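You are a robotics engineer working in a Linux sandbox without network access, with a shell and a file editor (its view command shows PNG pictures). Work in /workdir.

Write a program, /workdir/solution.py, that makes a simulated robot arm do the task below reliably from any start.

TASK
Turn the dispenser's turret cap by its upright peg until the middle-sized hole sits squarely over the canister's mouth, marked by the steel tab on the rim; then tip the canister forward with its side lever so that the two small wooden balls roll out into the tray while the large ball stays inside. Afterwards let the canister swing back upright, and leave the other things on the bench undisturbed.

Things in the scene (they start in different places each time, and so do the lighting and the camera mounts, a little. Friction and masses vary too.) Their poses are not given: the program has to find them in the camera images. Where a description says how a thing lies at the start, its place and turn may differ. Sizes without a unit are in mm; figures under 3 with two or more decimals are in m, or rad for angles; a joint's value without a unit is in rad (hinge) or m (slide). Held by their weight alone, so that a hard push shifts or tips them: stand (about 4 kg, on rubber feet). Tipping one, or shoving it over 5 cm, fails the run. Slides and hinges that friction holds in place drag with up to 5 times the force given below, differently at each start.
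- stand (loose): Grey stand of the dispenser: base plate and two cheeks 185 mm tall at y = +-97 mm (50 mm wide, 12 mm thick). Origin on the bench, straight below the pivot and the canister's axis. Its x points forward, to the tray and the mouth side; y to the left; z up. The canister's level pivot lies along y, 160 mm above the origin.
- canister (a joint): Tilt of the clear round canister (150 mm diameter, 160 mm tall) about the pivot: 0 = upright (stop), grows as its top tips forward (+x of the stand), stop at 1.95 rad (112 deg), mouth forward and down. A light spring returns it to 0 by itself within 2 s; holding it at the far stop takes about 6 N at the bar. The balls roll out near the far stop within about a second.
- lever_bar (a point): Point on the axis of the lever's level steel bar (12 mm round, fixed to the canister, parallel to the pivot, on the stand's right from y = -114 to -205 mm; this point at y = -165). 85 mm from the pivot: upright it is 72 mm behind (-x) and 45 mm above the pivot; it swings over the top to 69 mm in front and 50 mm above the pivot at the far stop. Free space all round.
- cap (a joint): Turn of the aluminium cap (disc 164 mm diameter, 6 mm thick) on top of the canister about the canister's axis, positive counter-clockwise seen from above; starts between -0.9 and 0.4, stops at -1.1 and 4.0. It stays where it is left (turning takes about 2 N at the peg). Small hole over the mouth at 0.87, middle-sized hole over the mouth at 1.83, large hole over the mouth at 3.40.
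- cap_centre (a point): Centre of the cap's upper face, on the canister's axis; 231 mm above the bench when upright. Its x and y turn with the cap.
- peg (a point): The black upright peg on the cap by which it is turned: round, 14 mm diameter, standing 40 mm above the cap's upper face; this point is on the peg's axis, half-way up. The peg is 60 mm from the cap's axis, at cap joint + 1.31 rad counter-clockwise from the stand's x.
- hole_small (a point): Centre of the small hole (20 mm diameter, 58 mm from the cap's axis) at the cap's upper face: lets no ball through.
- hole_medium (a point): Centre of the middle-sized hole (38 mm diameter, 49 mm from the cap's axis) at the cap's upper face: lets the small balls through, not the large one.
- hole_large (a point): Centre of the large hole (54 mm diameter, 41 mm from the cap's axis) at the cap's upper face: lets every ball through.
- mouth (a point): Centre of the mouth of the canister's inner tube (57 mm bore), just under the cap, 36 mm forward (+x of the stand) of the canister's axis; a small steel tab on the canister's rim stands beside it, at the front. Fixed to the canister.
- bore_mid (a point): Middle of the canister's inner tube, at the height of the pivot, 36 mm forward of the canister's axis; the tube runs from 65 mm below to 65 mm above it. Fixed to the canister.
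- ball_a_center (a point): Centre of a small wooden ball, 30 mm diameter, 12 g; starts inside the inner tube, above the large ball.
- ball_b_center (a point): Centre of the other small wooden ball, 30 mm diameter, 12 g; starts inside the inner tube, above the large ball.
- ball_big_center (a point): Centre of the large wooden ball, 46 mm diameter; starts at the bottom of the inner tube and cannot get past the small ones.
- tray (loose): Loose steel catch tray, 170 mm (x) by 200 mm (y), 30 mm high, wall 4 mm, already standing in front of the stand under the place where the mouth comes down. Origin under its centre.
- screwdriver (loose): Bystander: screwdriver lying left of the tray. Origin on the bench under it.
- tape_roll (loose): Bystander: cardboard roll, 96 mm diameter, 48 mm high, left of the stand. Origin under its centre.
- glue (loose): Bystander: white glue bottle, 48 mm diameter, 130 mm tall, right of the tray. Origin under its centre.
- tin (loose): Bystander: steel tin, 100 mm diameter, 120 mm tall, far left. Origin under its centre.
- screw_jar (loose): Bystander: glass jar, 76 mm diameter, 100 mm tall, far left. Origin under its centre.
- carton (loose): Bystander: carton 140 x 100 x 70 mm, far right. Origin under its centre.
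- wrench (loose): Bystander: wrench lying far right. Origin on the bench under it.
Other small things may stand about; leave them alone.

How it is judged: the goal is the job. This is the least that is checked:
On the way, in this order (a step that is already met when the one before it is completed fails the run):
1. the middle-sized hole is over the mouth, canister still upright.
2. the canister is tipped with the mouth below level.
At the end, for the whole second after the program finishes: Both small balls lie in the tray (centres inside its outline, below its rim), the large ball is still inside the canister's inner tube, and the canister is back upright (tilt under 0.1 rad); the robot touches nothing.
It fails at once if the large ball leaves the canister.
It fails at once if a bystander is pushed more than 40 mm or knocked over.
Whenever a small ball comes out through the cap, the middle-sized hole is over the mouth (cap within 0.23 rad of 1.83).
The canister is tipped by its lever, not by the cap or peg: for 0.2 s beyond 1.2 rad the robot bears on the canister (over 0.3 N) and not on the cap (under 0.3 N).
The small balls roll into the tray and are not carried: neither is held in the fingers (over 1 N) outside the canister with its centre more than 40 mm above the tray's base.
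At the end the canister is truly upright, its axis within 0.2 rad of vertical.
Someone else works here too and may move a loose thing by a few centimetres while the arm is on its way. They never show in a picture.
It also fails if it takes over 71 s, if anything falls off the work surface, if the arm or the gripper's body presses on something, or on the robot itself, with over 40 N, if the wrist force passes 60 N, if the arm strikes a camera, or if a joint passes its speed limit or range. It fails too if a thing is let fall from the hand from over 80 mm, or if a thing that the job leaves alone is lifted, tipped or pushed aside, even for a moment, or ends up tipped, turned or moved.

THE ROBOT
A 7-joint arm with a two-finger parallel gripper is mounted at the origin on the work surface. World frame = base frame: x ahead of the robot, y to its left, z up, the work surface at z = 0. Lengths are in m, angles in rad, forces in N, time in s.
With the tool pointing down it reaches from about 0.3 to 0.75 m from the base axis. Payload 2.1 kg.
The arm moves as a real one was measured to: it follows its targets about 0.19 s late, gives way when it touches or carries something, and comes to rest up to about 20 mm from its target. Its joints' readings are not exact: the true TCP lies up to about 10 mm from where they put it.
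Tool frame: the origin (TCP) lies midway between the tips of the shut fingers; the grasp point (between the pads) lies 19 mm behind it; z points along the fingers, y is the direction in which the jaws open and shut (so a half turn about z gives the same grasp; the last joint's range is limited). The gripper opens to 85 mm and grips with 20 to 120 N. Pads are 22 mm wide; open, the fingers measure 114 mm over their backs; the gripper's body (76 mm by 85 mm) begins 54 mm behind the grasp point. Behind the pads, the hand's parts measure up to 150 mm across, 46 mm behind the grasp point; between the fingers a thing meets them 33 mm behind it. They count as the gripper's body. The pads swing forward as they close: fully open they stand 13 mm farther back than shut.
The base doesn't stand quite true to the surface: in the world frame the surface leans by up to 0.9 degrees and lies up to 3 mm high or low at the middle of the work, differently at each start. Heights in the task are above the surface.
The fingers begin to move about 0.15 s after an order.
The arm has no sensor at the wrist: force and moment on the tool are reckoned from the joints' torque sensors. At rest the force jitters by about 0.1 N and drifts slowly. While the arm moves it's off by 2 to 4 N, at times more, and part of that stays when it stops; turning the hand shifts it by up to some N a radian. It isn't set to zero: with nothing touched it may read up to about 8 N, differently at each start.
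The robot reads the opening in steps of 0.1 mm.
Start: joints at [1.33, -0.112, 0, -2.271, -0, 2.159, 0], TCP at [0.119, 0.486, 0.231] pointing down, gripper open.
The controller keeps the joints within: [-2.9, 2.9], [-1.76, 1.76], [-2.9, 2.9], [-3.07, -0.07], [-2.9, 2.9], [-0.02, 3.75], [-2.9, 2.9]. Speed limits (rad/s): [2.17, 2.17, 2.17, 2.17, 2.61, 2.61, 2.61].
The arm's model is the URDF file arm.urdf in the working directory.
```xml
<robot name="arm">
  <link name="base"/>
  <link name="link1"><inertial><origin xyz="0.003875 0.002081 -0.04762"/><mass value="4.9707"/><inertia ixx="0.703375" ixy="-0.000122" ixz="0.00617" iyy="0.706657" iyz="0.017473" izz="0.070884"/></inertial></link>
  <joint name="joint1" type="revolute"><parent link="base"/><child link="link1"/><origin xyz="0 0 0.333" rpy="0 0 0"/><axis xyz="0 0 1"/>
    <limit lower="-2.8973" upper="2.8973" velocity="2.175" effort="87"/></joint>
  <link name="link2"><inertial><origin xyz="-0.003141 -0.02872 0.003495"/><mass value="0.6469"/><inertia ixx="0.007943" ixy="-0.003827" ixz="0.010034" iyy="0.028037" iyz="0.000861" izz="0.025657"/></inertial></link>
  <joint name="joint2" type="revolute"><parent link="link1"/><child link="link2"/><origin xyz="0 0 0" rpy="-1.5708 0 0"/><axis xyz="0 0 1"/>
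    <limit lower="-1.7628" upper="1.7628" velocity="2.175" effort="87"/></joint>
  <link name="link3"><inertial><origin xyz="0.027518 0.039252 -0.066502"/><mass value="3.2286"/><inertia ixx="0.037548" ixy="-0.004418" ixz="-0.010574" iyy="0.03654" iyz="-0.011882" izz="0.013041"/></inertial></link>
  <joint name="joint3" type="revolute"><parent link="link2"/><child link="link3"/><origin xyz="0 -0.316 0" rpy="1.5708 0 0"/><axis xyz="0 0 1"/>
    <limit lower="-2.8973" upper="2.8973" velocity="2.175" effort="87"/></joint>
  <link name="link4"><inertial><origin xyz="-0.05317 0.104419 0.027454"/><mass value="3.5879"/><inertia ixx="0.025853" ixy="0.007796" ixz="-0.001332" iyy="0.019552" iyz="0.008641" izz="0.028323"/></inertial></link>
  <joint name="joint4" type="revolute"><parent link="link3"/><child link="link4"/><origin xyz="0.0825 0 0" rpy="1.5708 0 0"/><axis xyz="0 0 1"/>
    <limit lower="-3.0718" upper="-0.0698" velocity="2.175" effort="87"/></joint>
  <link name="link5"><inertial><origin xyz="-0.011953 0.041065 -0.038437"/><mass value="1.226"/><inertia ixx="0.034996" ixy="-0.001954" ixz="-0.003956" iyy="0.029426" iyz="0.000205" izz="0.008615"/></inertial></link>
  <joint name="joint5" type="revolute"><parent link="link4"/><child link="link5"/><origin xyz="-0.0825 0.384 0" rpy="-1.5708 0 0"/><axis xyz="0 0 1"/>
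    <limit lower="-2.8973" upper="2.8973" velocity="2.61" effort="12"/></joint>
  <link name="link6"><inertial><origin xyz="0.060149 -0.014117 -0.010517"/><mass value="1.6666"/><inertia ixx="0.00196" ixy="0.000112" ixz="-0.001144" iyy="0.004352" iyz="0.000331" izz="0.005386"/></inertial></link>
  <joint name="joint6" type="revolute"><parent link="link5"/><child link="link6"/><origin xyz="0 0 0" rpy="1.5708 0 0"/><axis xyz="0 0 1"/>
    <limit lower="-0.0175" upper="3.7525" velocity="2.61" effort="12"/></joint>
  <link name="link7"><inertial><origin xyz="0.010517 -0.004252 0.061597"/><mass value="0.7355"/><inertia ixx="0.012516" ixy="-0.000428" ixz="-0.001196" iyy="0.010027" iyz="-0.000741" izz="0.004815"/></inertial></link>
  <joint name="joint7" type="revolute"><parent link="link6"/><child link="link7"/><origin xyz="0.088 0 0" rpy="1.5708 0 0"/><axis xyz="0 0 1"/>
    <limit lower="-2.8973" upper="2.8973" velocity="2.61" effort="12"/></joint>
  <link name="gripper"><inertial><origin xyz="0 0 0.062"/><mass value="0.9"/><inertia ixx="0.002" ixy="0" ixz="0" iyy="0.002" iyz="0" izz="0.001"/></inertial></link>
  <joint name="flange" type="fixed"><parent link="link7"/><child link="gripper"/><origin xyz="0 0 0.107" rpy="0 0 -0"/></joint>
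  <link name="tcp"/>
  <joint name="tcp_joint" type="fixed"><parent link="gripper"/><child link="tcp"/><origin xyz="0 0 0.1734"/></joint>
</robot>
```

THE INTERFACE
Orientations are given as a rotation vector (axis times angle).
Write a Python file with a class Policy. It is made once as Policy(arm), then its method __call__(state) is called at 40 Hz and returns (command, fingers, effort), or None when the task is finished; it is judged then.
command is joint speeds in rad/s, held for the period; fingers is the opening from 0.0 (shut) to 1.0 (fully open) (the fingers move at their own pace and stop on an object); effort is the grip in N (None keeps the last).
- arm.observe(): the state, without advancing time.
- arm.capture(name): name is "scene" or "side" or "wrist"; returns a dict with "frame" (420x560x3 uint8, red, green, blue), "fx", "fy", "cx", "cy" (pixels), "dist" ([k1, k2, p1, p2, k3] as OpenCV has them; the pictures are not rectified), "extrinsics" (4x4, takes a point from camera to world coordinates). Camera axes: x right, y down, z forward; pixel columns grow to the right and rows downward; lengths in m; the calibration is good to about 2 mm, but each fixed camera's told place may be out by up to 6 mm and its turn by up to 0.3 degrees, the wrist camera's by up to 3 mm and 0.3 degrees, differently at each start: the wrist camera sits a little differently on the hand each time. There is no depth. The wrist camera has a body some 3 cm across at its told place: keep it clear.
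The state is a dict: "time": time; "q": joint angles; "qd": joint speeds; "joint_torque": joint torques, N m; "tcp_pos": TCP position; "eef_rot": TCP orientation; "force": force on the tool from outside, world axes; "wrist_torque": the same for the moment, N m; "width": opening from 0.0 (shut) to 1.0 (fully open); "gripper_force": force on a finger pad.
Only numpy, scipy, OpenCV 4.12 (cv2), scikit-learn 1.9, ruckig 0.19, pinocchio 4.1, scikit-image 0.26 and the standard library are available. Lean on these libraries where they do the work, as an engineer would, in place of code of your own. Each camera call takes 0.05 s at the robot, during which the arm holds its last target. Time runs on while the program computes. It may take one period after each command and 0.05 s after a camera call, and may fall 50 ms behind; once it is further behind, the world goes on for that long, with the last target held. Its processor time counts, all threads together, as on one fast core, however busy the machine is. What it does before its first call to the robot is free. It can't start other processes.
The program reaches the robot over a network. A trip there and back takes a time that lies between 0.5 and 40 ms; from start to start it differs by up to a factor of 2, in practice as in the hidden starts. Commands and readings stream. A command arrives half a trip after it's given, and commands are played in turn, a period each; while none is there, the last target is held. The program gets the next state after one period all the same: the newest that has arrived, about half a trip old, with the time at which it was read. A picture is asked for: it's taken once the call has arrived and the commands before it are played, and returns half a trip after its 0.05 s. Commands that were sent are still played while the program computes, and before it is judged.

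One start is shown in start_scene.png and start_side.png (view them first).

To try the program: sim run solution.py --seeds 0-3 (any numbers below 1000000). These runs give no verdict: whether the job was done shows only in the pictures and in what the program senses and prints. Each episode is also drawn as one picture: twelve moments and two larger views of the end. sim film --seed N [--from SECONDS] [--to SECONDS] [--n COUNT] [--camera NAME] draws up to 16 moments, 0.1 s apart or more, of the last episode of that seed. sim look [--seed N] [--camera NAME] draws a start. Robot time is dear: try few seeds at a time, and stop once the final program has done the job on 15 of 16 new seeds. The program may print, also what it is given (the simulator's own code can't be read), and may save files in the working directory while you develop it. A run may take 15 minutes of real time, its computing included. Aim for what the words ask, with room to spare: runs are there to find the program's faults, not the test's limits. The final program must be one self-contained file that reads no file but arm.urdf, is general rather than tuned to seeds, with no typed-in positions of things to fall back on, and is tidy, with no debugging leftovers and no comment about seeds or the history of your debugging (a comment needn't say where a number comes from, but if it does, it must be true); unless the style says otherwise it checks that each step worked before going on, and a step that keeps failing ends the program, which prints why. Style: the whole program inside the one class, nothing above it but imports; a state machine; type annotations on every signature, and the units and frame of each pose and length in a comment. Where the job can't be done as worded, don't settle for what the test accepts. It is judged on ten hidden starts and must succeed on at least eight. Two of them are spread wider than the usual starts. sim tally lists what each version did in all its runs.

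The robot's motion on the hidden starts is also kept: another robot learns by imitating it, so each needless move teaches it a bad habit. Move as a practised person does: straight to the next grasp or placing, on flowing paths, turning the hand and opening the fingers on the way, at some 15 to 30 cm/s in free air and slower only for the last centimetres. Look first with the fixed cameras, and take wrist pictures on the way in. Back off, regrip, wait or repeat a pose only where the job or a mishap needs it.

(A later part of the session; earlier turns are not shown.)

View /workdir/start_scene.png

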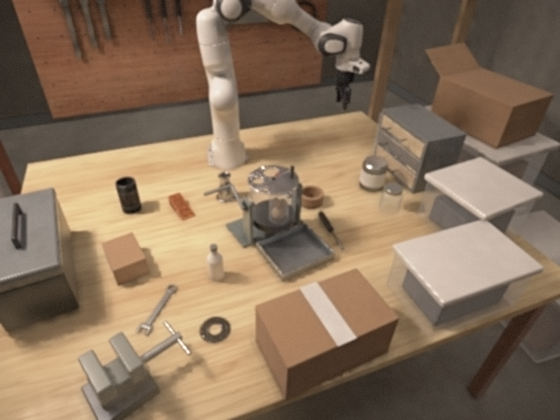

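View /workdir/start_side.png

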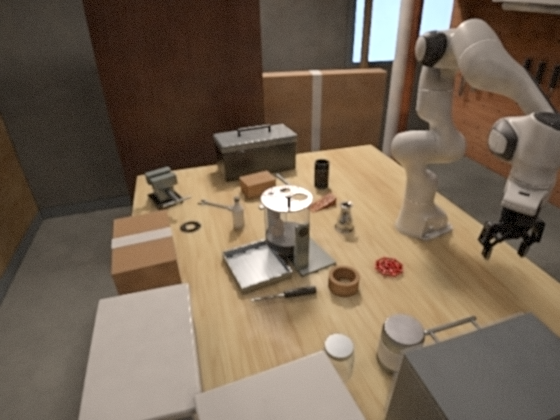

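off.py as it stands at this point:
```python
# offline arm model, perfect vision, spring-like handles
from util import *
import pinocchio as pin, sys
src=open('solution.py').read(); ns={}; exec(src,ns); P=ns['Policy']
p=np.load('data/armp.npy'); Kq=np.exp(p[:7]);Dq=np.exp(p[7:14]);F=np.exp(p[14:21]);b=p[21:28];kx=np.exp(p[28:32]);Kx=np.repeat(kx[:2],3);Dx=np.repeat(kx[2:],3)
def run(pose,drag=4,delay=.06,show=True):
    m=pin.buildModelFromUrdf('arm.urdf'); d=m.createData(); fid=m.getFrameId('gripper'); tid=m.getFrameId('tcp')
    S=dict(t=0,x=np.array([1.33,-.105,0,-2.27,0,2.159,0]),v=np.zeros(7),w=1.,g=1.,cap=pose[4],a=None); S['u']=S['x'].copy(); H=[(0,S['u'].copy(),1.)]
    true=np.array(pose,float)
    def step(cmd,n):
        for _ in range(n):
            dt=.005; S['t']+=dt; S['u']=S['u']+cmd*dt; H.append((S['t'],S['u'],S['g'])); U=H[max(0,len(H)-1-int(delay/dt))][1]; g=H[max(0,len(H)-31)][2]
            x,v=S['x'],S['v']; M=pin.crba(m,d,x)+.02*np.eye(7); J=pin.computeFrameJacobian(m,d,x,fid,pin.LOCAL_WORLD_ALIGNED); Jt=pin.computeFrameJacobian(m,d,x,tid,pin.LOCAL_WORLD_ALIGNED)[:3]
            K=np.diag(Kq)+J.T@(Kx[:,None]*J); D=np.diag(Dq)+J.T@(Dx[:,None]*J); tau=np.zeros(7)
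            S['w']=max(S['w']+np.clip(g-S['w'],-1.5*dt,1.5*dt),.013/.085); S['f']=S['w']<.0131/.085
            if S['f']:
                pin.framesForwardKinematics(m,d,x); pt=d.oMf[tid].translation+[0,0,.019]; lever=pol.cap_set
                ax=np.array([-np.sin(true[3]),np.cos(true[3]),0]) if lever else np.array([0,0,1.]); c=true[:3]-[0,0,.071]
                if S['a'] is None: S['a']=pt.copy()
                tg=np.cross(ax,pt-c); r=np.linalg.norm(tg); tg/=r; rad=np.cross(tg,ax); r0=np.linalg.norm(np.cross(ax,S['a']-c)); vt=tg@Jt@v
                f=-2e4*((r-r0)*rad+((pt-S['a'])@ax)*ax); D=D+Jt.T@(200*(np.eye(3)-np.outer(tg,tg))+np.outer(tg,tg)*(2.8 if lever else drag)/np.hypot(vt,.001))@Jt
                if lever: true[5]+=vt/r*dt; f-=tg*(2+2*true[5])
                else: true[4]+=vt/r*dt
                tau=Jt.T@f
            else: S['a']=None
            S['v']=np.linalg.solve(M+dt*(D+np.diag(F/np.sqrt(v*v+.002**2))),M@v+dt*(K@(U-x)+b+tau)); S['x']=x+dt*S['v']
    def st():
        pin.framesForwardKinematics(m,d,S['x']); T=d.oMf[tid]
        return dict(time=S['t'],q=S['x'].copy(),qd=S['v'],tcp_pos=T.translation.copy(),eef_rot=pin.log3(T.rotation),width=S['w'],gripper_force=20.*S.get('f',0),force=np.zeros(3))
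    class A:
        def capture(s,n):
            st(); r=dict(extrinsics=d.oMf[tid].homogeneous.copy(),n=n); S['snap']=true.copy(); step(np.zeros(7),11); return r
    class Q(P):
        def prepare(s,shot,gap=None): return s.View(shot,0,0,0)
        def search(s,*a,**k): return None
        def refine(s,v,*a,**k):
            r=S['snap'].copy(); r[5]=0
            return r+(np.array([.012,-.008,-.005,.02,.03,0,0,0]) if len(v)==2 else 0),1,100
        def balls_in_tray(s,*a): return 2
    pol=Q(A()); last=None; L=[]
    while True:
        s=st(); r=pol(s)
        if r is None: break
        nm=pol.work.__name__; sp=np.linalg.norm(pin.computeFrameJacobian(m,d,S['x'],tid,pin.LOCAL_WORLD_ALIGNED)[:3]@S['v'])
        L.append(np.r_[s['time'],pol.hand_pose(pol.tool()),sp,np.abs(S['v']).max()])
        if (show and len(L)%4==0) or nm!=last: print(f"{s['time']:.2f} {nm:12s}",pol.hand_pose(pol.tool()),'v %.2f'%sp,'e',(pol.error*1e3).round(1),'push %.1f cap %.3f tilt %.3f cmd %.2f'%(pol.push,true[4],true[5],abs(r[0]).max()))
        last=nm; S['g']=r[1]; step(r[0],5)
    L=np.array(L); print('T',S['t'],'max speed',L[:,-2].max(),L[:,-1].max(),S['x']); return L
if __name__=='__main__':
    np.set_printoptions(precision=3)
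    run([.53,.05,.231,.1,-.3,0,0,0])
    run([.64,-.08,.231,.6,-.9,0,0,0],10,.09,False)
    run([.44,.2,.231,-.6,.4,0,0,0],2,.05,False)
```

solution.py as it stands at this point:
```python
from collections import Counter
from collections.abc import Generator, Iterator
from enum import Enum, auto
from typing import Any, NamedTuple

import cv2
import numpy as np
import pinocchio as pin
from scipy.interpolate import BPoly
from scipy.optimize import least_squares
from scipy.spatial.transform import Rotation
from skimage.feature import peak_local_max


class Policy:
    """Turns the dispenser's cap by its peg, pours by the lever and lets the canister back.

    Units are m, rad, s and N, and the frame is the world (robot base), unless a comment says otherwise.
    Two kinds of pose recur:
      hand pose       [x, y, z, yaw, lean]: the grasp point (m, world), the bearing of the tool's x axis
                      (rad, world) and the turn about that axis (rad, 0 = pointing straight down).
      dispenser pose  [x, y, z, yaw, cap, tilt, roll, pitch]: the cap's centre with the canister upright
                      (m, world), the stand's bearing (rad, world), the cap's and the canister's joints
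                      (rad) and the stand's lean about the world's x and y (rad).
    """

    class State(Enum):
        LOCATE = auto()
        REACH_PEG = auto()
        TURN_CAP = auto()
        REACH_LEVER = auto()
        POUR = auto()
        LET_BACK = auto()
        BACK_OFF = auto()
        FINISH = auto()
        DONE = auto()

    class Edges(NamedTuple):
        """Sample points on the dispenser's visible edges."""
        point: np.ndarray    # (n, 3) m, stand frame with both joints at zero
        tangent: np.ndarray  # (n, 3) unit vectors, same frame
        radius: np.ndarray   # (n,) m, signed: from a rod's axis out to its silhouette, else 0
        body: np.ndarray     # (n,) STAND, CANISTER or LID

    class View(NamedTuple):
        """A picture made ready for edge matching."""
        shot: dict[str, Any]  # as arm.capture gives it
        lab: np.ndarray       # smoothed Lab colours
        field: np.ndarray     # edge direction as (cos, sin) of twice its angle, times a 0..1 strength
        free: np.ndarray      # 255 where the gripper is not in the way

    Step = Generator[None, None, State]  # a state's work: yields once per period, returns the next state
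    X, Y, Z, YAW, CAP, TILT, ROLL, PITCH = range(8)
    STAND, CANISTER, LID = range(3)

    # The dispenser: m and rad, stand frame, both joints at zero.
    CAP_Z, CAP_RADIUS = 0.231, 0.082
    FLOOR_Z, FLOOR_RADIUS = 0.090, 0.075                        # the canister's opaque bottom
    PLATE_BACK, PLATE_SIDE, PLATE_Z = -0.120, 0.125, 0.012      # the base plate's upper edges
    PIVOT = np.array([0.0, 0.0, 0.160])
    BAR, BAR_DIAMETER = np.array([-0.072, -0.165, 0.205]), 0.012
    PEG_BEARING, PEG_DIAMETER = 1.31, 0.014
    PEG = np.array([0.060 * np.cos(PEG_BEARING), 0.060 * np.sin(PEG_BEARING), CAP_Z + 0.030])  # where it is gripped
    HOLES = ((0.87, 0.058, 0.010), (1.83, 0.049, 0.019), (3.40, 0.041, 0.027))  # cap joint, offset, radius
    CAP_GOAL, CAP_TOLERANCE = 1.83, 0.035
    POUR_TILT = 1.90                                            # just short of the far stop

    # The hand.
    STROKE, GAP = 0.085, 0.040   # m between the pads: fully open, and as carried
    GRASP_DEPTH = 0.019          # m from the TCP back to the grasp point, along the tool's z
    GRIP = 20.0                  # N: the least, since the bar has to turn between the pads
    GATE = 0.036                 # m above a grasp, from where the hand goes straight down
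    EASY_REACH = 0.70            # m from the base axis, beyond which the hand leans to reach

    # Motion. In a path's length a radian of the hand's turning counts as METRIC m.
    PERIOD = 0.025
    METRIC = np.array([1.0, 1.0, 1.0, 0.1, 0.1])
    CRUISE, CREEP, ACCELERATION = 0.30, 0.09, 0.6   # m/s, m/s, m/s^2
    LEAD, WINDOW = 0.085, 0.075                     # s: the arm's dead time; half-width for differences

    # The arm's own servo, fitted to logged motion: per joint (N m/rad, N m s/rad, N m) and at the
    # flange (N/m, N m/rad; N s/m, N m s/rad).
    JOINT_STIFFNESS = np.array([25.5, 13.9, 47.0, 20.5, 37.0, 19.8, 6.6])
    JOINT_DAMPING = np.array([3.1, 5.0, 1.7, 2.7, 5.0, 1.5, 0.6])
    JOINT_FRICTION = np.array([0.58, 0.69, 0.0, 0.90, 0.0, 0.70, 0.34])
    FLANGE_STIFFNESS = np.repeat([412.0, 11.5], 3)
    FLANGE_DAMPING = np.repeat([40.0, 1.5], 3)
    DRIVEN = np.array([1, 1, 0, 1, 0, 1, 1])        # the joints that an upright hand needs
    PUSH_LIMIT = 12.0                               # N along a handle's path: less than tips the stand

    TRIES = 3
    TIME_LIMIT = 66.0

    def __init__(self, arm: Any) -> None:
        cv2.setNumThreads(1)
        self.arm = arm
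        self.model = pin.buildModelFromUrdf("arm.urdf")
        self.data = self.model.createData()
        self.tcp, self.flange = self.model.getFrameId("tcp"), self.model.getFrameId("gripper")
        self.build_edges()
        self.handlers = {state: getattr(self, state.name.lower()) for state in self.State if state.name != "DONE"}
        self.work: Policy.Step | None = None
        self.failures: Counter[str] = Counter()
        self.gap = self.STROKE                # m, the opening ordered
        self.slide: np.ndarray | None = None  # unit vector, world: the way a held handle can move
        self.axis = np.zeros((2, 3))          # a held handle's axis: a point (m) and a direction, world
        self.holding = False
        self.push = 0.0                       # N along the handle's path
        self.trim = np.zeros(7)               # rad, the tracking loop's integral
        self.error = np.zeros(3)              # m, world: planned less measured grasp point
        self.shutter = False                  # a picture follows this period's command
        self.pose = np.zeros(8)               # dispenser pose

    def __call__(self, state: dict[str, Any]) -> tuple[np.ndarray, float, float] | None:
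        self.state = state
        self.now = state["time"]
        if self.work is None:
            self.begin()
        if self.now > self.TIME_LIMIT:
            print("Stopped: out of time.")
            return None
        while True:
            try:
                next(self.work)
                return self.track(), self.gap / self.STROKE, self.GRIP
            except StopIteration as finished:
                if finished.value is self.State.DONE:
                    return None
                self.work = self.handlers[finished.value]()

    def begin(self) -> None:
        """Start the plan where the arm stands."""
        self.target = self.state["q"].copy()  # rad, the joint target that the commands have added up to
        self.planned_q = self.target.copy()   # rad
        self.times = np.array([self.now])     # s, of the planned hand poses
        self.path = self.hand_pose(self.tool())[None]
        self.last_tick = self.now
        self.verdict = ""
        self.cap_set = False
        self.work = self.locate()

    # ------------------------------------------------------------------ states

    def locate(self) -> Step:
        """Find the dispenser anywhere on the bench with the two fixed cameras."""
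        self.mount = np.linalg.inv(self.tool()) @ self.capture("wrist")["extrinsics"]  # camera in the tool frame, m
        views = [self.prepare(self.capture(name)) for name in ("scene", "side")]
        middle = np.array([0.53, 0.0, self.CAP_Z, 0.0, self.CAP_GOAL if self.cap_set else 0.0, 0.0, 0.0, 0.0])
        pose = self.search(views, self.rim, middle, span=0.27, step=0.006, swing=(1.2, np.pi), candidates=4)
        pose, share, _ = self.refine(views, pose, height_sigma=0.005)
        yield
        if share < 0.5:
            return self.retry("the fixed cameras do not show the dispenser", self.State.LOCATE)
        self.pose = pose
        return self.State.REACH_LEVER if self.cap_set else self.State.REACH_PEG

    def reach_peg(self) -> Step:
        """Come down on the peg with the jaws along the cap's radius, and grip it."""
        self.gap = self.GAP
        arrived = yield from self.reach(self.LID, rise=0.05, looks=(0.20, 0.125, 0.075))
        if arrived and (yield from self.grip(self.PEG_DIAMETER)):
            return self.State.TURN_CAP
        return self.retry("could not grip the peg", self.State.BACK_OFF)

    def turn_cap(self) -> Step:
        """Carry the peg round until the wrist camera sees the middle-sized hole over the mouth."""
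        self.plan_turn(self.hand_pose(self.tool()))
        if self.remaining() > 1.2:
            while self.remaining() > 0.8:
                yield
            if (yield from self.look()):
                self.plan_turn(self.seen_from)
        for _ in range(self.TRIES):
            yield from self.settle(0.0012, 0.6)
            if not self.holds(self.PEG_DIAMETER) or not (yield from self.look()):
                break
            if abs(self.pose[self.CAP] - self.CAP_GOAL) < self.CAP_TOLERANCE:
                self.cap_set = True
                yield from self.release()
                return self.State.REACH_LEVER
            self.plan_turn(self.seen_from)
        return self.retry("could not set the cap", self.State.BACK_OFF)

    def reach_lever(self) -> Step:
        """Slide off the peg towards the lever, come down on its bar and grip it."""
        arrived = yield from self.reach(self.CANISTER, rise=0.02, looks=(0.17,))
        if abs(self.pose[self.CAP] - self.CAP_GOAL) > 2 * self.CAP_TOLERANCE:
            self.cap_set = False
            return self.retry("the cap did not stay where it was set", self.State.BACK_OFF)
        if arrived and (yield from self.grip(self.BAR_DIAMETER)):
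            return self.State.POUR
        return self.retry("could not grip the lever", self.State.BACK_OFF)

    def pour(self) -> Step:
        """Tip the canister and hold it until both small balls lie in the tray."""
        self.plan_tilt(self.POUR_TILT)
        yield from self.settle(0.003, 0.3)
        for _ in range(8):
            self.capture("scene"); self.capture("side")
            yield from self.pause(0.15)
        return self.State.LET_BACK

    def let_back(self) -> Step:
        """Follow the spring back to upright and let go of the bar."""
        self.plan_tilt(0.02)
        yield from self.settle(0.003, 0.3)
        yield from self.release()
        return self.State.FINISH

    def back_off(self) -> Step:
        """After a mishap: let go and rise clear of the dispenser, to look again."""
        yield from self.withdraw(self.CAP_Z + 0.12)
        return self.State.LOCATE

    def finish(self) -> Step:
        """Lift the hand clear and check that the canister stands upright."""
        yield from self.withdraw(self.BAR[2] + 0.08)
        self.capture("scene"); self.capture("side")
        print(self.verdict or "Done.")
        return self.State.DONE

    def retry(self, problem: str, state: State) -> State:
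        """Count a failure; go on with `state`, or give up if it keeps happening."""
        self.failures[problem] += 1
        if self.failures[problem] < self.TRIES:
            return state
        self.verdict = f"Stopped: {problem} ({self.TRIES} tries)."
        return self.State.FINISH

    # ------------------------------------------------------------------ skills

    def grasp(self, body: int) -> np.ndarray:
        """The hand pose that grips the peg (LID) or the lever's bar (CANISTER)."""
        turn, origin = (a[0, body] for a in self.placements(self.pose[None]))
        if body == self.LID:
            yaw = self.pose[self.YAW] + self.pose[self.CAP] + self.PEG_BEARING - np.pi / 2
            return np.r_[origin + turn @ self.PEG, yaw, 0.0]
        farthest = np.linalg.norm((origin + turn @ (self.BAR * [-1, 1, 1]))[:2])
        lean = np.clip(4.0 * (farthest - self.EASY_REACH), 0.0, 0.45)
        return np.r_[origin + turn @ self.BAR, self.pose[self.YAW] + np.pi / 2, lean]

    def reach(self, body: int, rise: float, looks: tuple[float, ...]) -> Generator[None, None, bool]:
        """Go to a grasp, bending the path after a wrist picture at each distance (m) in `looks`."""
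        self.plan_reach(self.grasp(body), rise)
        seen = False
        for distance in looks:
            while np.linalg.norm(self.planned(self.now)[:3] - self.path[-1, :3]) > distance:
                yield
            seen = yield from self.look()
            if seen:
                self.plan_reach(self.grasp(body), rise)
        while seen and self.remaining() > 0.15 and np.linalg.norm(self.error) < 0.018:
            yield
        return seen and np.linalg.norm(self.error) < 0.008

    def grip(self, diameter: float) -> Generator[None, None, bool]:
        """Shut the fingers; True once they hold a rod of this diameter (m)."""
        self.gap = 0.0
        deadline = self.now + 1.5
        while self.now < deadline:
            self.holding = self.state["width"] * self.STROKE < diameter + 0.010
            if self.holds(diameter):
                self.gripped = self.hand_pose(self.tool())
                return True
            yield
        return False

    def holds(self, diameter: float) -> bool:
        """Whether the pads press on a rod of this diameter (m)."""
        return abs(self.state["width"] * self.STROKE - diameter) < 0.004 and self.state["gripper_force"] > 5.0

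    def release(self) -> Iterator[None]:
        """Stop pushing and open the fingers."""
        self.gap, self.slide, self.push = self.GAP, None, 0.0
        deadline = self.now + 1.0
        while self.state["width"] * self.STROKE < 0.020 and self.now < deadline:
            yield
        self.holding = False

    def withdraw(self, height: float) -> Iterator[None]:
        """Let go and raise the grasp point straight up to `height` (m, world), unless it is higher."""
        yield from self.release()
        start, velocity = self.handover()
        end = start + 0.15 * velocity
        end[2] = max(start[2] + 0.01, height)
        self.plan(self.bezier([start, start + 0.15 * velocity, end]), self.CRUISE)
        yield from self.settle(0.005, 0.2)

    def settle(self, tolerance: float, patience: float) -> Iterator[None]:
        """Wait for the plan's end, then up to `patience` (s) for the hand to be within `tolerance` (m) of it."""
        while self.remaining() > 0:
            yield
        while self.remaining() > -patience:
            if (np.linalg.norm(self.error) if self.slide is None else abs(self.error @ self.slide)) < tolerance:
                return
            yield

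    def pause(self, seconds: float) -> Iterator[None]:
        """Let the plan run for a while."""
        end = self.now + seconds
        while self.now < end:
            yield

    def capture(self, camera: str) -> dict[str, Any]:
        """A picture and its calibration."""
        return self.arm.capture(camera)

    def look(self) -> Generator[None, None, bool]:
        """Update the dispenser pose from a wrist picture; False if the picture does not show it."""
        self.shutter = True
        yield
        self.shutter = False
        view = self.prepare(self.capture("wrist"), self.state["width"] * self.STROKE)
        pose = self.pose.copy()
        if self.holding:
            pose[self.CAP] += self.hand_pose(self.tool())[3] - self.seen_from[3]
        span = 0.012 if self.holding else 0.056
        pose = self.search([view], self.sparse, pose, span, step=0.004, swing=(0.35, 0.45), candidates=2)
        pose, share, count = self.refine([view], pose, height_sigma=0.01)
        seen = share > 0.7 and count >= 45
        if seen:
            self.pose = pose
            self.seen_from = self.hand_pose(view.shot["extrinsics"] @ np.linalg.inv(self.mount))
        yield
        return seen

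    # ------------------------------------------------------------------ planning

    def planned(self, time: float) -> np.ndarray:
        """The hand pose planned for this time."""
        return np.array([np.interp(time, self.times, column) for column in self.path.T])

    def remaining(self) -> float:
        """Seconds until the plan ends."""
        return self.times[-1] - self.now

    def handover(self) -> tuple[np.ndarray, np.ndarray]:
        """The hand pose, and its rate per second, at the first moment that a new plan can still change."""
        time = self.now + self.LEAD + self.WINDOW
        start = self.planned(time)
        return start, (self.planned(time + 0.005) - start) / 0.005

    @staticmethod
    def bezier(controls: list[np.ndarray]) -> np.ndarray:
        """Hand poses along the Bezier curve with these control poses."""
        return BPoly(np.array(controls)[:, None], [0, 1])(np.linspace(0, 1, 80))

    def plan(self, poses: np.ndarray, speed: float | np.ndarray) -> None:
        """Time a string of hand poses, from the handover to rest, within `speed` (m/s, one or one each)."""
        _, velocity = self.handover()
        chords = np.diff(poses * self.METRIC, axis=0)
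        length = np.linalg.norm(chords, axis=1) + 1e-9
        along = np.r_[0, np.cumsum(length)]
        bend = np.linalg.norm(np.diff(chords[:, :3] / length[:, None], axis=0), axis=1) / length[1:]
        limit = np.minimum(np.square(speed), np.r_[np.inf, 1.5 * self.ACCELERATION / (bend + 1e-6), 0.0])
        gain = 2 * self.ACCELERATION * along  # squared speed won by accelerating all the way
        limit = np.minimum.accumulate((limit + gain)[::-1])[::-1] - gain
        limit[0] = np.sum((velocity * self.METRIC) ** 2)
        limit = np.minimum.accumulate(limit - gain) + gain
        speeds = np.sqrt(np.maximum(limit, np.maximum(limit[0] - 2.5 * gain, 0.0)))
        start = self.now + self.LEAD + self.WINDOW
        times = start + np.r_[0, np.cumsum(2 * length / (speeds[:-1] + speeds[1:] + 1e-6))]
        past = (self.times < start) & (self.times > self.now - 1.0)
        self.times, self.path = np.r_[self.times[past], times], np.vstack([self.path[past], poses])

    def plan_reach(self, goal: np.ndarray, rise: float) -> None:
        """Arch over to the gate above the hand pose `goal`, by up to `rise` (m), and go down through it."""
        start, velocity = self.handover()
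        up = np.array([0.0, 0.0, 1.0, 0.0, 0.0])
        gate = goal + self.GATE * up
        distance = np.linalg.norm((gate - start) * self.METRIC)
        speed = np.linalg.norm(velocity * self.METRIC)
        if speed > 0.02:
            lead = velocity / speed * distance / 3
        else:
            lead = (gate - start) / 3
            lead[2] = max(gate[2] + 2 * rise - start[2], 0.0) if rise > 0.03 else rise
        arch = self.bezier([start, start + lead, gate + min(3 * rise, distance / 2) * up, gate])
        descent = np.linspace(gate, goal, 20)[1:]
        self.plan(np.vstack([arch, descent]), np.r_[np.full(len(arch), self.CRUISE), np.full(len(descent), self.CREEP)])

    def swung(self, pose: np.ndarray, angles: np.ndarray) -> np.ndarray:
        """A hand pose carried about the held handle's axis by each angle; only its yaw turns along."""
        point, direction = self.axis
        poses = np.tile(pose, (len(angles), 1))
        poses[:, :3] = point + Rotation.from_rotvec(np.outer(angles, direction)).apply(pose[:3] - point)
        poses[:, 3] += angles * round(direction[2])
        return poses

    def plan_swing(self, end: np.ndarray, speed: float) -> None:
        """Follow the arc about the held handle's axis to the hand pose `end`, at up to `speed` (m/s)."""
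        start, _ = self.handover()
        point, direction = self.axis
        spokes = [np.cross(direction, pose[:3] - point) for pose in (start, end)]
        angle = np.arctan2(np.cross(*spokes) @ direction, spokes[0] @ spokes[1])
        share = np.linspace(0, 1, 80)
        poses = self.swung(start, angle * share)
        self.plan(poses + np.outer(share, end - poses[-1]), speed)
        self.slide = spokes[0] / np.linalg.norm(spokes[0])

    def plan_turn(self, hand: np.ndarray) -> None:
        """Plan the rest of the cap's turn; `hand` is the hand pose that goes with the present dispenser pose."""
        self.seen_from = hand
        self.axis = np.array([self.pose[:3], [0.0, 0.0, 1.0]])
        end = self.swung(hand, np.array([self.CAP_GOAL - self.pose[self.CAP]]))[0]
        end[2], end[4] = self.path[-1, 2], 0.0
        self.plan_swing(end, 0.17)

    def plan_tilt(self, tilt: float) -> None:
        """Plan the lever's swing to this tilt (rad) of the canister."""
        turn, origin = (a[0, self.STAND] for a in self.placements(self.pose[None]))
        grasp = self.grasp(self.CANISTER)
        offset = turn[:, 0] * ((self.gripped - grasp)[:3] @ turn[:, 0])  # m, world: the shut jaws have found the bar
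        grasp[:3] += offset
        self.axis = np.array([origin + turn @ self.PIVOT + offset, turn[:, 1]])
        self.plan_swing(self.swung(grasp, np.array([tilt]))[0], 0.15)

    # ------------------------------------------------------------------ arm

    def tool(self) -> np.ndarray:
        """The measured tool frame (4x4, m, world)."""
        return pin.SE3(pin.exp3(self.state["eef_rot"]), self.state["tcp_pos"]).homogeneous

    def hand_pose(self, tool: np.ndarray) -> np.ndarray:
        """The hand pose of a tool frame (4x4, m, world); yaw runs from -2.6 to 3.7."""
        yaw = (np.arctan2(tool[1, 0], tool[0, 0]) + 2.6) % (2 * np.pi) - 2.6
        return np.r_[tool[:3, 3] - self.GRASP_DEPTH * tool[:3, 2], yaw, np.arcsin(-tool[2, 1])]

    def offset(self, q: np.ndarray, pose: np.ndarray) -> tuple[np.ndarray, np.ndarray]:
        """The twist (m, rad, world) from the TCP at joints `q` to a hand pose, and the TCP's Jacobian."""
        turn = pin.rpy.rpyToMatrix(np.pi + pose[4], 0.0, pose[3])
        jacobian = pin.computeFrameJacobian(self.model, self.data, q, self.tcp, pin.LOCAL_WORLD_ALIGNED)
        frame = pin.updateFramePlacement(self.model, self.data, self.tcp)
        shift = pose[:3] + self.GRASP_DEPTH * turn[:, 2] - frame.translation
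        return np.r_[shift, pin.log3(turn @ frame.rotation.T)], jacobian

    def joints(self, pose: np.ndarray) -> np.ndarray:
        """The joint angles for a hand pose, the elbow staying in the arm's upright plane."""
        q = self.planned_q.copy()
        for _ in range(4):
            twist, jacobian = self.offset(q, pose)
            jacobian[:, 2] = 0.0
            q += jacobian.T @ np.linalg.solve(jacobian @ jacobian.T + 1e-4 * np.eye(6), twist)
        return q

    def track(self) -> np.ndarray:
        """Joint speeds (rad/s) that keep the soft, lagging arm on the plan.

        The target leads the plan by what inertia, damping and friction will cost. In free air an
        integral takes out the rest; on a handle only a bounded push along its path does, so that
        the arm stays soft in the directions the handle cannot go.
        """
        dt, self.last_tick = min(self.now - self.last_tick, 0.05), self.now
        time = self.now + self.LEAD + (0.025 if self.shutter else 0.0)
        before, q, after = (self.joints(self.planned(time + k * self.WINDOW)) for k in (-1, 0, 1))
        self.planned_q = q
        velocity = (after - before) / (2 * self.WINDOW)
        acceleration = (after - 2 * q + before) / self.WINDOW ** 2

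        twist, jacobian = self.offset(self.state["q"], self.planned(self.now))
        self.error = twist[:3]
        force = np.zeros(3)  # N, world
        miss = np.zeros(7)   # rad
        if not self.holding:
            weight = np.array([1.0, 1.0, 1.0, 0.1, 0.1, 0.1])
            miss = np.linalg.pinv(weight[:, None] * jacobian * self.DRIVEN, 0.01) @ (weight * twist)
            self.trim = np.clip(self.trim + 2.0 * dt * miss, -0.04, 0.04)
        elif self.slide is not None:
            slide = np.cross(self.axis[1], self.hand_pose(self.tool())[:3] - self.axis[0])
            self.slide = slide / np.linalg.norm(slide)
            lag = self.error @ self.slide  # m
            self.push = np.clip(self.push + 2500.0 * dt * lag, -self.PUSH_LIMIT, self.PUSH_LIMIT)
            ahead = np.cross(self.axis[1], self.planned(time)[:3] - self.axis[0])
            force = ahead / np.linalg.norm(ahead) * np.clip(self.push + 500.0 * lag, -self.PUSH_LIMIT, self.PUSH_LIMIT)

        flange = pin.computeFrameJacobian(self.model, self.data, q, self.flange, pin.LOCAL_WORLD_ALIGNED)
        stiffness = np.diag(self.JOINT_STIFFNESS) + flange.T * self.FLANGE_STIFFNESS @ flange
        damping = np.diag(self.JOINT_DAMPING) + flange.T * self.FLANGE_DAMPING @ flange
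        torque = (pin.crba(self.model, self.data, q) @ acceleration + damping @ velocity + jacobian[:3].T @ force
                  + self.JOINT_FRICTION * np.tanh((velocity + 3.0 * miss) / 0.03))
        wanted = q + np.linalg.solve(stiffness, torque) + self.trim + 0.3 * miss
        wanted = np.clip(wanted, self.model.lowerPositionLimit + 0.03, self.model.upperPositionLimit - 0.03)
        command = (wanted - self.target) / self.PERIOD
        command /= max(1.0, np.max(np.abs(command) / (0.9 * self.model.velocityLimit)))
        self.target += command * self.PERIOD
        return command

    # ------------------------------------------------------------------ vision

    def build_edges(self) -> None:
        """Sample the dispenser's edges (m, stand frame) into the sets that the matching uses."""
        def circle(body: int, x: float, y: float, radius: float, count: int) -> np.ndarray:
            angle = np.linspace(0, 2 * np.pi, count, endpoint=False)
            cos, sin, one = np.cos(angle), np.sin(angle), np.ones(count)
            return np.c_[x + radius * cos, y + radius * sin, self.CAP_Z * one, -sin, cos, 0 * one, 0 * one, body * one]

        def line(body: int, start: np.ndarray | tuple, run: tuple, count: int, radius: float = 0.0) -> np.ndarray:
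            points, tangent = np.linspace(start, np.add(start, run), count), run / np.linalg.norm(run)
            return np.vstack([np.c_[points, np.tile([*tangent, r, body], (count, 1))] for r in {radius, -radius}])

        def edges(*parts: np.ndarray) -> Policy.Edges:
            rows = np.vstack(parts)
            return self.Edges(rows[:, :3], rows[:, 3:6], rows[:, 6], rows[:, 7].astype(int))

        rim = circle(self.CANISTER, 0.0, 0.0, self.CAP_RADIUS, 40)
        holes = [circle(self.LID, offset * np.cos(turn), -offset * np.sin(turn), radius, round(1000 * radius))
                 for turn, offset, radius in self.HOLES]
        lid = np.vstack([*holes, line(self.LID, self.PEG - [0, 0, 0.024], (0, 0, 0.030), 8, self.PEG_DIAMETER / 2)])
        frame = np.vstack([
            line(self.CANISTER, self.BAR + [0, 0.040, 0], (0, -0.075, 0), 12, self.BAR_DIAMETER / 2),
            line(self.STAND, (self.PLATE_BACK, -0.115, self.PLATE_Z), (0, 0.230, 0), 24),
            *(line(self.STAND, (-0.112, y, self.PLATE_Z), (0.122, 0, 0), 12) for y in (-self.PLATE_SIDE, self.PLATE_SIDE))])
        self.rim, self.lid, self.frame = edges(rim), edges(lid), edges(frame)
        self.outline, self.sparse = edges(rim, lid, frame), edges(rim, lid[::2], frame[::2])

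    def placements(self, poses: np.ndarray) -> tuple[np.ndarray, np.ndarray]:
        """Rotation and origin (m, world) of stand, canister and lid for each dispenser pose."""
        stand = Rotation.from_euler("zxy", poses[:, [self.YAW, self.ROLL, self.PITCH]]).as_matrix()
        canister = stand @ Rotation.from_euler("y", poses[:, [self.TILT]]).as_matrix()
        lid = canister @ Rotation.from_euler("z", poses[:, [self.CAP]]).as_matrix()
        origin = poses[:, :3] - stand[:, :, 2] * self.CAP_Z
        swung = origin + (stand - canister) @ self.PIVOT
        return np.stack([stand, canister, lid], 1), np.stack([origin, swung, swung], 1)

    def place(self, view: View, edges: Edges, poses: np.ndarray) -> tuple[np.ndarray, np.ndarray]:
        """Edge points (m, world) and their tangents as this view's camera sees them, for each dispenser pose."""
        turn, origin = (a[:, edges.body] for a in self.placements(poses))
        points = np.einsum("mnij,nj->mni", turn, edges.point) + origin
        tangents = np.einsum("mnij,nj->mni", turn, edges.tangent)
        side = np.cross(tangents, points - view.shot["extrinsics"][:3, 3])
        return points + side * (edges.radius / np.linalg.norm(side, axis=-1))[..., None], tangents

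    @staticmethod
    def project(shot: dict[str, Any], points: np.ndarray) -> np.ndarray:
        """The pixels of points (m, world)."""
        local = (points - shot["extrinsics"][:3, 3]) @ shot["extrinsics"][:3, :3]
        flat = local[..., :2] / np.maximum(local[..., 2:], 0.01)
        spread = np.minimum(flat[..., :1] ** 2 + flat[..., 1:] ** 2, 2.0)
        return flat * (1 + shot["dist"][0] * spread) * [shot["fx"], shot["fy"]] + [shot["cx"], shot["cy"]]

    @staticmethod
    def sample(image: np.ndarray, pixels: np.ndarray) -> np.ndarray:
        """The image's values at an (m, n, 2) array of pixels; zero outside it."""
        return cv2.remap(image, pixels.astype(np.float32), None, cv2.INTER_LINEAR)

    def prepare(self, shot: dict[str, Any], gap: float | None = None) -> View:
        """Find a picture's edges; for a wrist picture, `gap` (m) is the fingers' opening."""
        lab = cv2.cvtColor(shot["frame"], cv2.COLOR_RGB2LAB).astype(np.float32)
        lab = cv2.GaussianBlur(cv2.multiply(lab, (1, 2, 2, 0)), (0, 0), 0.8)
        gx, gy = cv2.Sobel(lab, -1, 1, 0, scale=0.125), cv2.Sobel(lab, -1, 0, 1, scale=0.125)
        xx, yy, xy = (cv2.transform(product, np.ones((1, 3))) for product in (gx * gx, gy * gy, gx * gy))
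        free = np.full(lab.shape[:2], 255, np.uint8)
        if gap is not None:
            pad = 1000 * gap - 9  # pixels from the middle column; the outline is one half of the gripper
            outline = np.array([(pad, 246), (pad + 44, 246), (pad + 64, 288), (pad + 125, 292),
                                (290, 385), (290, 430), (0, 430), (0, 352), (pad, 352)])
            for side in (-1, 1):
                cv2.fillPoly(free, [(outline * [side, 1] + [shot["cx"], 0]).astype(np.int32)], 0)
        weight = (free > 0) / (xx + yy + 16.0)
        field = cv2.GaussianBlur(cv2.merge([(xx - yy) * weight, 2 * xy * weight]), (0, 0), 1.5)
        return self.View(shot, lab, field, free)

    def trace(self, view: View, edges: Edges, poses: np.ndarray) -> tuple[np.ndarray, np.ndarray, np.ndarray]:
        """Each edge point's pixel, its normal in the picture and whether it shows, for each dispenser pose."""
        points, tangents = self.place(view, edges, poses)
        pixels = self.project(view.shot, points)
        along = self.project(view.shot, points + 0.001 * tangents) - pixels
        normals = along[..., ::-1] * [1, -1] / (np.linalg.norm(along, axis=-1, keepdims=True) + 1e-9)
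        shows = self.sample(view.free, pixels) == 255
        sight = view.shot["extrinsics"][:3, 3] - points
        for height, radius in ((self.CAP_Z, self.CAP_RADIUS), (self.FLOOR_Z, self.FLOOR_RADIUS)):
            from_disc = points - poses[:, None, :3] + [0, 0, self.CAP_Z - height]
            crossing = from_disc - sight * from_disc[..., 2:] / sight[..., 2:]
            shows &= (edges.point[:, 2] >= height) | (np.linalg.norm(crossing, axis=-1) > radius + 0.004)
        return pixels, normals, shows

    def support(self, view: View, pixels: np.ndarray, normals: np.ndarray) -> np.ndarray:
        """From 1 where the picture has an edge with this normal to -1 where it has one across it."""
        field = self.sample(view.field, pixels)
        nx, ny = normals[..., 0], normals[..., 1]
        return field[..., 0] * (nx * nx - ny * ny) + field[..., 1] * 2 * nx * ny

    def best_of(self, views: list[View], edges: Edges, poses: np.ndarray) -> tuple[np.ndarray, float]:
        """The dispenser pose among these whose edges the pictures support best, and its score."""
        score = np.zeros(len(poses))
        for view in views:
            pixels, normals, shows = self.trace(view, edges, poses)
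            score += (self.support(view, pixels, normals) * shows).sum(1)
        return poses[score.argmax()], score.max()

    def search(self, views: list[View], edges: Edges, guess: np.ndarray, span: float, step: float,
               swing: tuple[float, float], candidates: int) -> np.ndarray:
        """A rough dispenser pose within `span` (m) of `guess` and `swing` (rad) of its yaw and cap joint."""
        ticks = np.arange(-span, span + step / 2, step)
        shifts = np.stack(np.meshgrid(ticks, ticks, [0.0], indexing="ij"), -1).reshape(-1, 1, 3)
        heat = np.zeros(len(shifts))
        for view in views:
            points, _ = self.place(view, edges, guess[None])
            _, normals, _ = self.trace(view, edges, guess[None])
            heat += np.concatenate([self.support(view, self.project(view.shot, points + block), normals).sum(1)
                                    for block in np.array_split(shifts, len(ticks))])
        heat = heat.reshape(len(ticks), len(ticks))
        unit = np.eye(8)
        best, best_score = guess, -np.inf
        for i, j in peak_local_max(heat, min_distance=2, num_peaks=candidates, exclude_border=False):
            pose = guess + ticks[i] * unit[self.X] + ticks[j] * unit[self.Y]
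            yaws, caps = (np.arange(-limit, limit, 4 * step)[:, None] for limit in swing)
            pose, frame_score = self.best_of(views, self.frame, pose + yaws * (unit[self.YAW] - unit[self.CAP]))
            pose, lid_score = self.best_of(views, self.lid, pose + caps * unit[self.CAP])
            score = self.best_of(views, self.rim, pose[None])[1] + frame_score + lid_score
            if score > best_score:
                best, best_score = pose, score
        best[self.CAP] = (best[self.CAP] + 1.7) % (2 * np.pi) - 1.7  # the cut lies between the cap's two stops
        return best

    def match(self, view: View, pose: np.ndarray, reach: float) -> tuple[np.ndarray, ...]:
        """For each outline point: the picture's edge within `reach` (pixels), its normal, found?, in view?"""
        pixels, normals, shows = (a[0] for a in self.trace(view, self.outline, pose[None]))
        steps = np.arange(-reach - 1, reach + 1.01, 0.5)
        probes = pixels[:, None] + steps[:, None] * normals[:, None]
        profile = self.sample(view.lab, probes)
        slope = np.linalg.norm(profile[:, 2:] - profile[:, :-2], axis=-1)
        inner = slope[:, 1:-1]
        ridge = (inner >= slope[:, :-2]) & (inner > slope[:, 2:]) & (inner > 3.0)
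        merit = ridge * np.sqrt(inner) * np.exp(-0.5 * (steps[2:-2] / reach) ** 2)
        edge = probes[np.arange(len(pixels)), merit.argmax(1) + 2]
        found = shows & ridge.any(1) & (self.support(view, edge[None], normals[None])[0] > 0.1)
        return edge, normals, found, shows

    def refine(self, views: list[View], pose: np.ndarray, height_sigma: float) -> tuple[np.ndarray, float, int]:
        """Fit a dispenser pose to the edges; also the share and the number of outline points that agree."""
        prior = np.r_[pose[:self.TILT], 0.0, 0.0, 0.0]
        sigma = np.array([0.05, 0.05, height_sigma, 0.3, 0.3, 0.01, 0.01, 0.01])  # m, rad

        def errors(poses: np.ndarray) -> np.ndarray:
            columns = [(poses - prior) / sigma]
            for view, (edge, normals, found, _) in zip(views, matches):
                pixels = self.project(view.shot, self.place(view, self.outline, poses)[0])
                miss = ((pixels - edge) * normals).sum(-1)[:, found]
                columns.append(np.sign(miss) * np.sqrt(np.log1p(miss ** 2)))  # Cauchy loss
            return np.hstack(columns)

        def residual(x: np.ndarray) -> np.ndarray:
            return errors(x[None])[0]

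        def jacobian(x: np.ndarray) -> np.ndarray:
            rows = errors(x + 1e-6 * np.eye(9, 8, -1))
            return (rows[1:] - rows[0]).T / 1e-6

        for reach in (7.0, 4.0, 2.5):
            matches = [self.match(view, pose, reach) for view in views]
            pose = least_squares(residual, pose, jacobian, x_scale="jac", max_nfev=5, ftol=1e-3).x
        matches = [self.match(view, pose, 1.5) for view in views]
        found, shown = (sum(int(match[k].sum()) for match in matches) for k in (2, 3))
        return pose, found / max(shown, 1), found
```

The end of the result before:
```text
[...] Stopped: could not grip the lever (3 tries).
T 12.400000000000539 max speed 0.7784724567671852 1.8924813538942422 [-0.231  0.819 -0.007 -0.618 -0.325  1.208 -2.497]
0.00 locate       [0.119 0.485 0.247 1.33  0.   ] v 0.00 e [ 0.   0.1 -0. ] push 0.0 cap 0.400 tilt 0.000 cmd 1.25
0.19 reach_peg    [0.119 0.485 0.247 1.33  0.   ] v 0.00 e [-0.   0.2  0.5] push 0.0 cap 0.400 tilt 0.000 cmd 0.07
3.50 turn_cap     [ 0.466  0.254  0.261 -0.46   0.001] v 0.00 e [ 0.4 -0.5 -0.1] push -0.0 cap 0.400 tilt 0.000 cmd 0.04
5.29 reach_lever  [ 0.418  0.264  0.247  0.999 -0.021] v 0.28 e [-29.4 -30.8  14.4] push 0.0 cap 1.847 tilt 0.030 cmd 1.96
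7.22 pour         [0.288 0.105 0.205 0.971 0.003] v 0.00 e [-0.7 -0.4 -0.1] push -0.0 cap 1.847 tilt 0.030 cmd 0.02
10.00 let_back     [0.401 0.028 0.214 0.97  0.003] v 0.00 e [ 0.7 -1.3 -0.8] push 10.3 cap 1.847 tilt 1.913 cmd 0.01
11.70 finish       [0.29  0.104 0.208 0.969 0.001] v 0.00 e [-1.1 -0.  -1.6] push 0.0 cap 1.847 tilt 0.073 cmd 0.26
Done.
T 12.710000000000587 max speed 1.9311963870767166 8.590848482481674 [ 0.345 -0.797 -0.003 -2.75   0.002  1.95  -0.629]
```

```bash
cd /workdir; python - <<'E'
s=open('solution.py').read()
def rep(a,b):
    global s
    assert s.count(a)==1,a
    s=s.replace(a,b)
rep("lean = np.clip(4.0","lean = -np.clip(4.0")
rep("""            if seen:
                self.plan_reach(self.grasp(body), rise)
""","""            if seen:
                self.steer(self.grasp(body), rise)
""")
rep("looks=(0.20, 0.125, 0.075)","looks=(0.19, 0.10)")
rep("""    def swung(""",'''    def steer(self, goal: np.ndarray, rise: float) -> None:
        """Ease the rest of a reach over to the hand pose `goal`, or plan it anew if it is too late for that."""
        start = self.now + self.LEAD + self.WINDOW
        shift = goal - self.path[-1]
        to_gate = max(self.times[-self.DESCENT_POINTS] - start, 0.0)
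        if np.linalg.norm(shift[:2]) > 0.008 + 0.06 * to_gate or self.times[-1] < start + 0.3:
            self.plan_reach(goal, rise)
            return
        share = np.clip((self.times - start) / max(to_gate, 0.3), 0.0, 1.0)
        self.path = self.path + np.outer(share ** 2 * (3 - 2 * share), shift)

    def swung(''')
rep("np.linspace(gate, goal, 20)","np.linspace(gate, goal, self.DESCENT_POINTS)")
rep("    EASY_REACH =","    DESCENT_POINTS = 20\n    EASY_REACH =")
rep("""np.linalg.inv(self.mount))
        yield
""","""np.linalg.inv(self.mount))
        self.refresh(self.arm.observe())
""")
rep("""        self.state = state
        self.now = state["time"]
        if self.work""","""        self.refresh(state)
        if self.work""")
rep('''    def begin(self)''','''    def refresh(self, state: dict[str, Any]) -> None:
        """Take in the robot's newest readings."""
        self.state, self.now = state, state["time"]

    def begin(self)''')
rep("self.push + 2500.0 * dt * lag","self.push + self.KI * dt * lag")
rep("self.push + 500.0 * lag,","self.push + self.KP * lag + self.KD * slip,")
rep("            self.push = np.clip(","""            slip = ((self.planned(self.now + 0.02) - self.planned(self.now - 0.02))[:3] / 0.04 - jacobian[:3] @ self.state["qd"]) @ self.slide
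            self.push = np.clip(""")
rep("    TRIES = 3","    KI, KP, KD = 1500.0, 200.0, 30.0\n    TRIES = 3")
open('solution.py','w').write(s)
s=open('off.py').read()
rep("; lever=pol.cap_set","; lever=pt[2]<.25 if S['a'] is None else S['a'][2]<.25")
rep("    class A:\n","    class A:\n        def observe(s): return st()\n")
rep("L.append(np.r_[s['time'],pol.hand_pose(pol.tool()),sp,","L.append(np.r_[s['time'],pol.hand_pose(pol.tool()),pol.error@pol.slide if pol.slide is not None else np.nan,sp,")
rep("if (show and len(L)%4==0) or nm!=last:","if show is not None and ((show and len(L)%4==0) or nm!=last):")
rep("L[:,-1].max(),S['x'])","L[:,-1].max(),'lag rms mm',1e3*np.sqrt(np.nanmean(L[:,-3]**2)),true[4:6])")
open('off.py','w').write(s)
E
python -c "
from off import *
for g in [(1500,200,0),(1500,200,30),(2000,300,50),(1200,100,30),(2500,400,70),(2500,400,40)]:
    P.KI,P.KP,P.KD=g; print(g)
    run([.53,.05,.231,.1,-.3,0,0,0],4,.06,None);run([.64,-.08,.231,.6,-.9,0,0,0],10,.09,None);run([.44,.2,.231,-.6,.4,0,0,0],2,.05,None)
"
```

```text
(1500, 200, 0)
Done.
T 13.330000000000684 max speed 0.3042119334356782 1.7582427702507224 lag rms mm 4.342917291521985 [1.8469 0.0275]
Done.
T 23.204999999999668 max speed 0.30957708213394614 1.754119578152599 lag rms mm 5.08718769877611 [ 1.8426 -0.0037]
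Done.
T 12.98000000000063 max speed 0.2964983523510507 1.5366776949188437 lag rms mm 3.651911504516961 [1.8294 0.0556]
(1500, 200, 30)
Done.
T 13.330000000000684 max speed 0.3039286631614471 1.7545117242133126 lag rms mm 4.026221012743544 [1.8443 0.0324]
Done.
T 23.154999999999678 max speed 0.30957708213394614 1.7342764445986318 lag rms mm 4.472722628614896 [1.8412 0.0323]
Done.
T 13.005000000000633 max speed 0.2968285416446418 1.5347546212730359 lag rms mm 3.491111905169095 [1.8326 0.0566]
(2000, 300, 50)
Done.
T 13.330000000000684 max speed 0.3039209157891323 1.7546467307791227 lag rms mm 3.1544081417859933 [1.8442 0.0244]
Done.
T 22.224999999999863 max speed 0.30957708213394614 1.736163849077826 lag rms mm 3.647820348889401 [1.8553 0.0315]
Done.
T 12.380000000000535 max speed 0.29688634131182784 1.5340934670035538 lag rms mm 2.692058697911751 [1.8337 0.0486]
(1200, 100, 30)
Done.
T 13.355000000000688 max speed 0.3041707263584201 1.7570174974985653 lag rms mm 4.9132325996317086 [1.8472 0.0409]
Done.
T 23.454999999999618 max speed 0.30957708213394614 1.726378000415307 lag rms mm 5.168573504228668 [1.839  0.0429]
Done.
T 13.005000000000633 max speed 0.29690904775366017 1.5367072954073702 lag rms mm 4.19548193897991 [1.8322 0.0689]
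(2500, 400, 70)
Done.
T 13.330000000000684 max speed 0.3040145472256956 1.7565717008342696 lag rms mm 2.596840253899994 [1.8448 0.0186]
Done.
T 21.120000000000083 max speed 0.30957708213394614 1.7406046587219655 lag rms mm 3.22666931976437 [1.8611 0.0378]
Done.
T 12.380000000000535 max speed 0.29694596918690647 1.533554159180972 lag rms mm 2.2355443344458403 [1.8345 0.0422]
(2500, 400, 40)
Done.
T 13.330000000000684 max speed 0.3038038630457359 1.7549098423016765 lag rms mm 2.7303729442858913 [1.8428 0.0193]
Done.
T 17.11500000000088 max speed 0.30957708213394614 1.739011094982095 lag rms mm 3.7635038701407173 [1.85   0.0247]
Done.
T 12.380000000000535 max speed 0.2967887870346891 1.5327769196412648 lag rms mm 2.330948595583429 [1.8323 0.0414]
```

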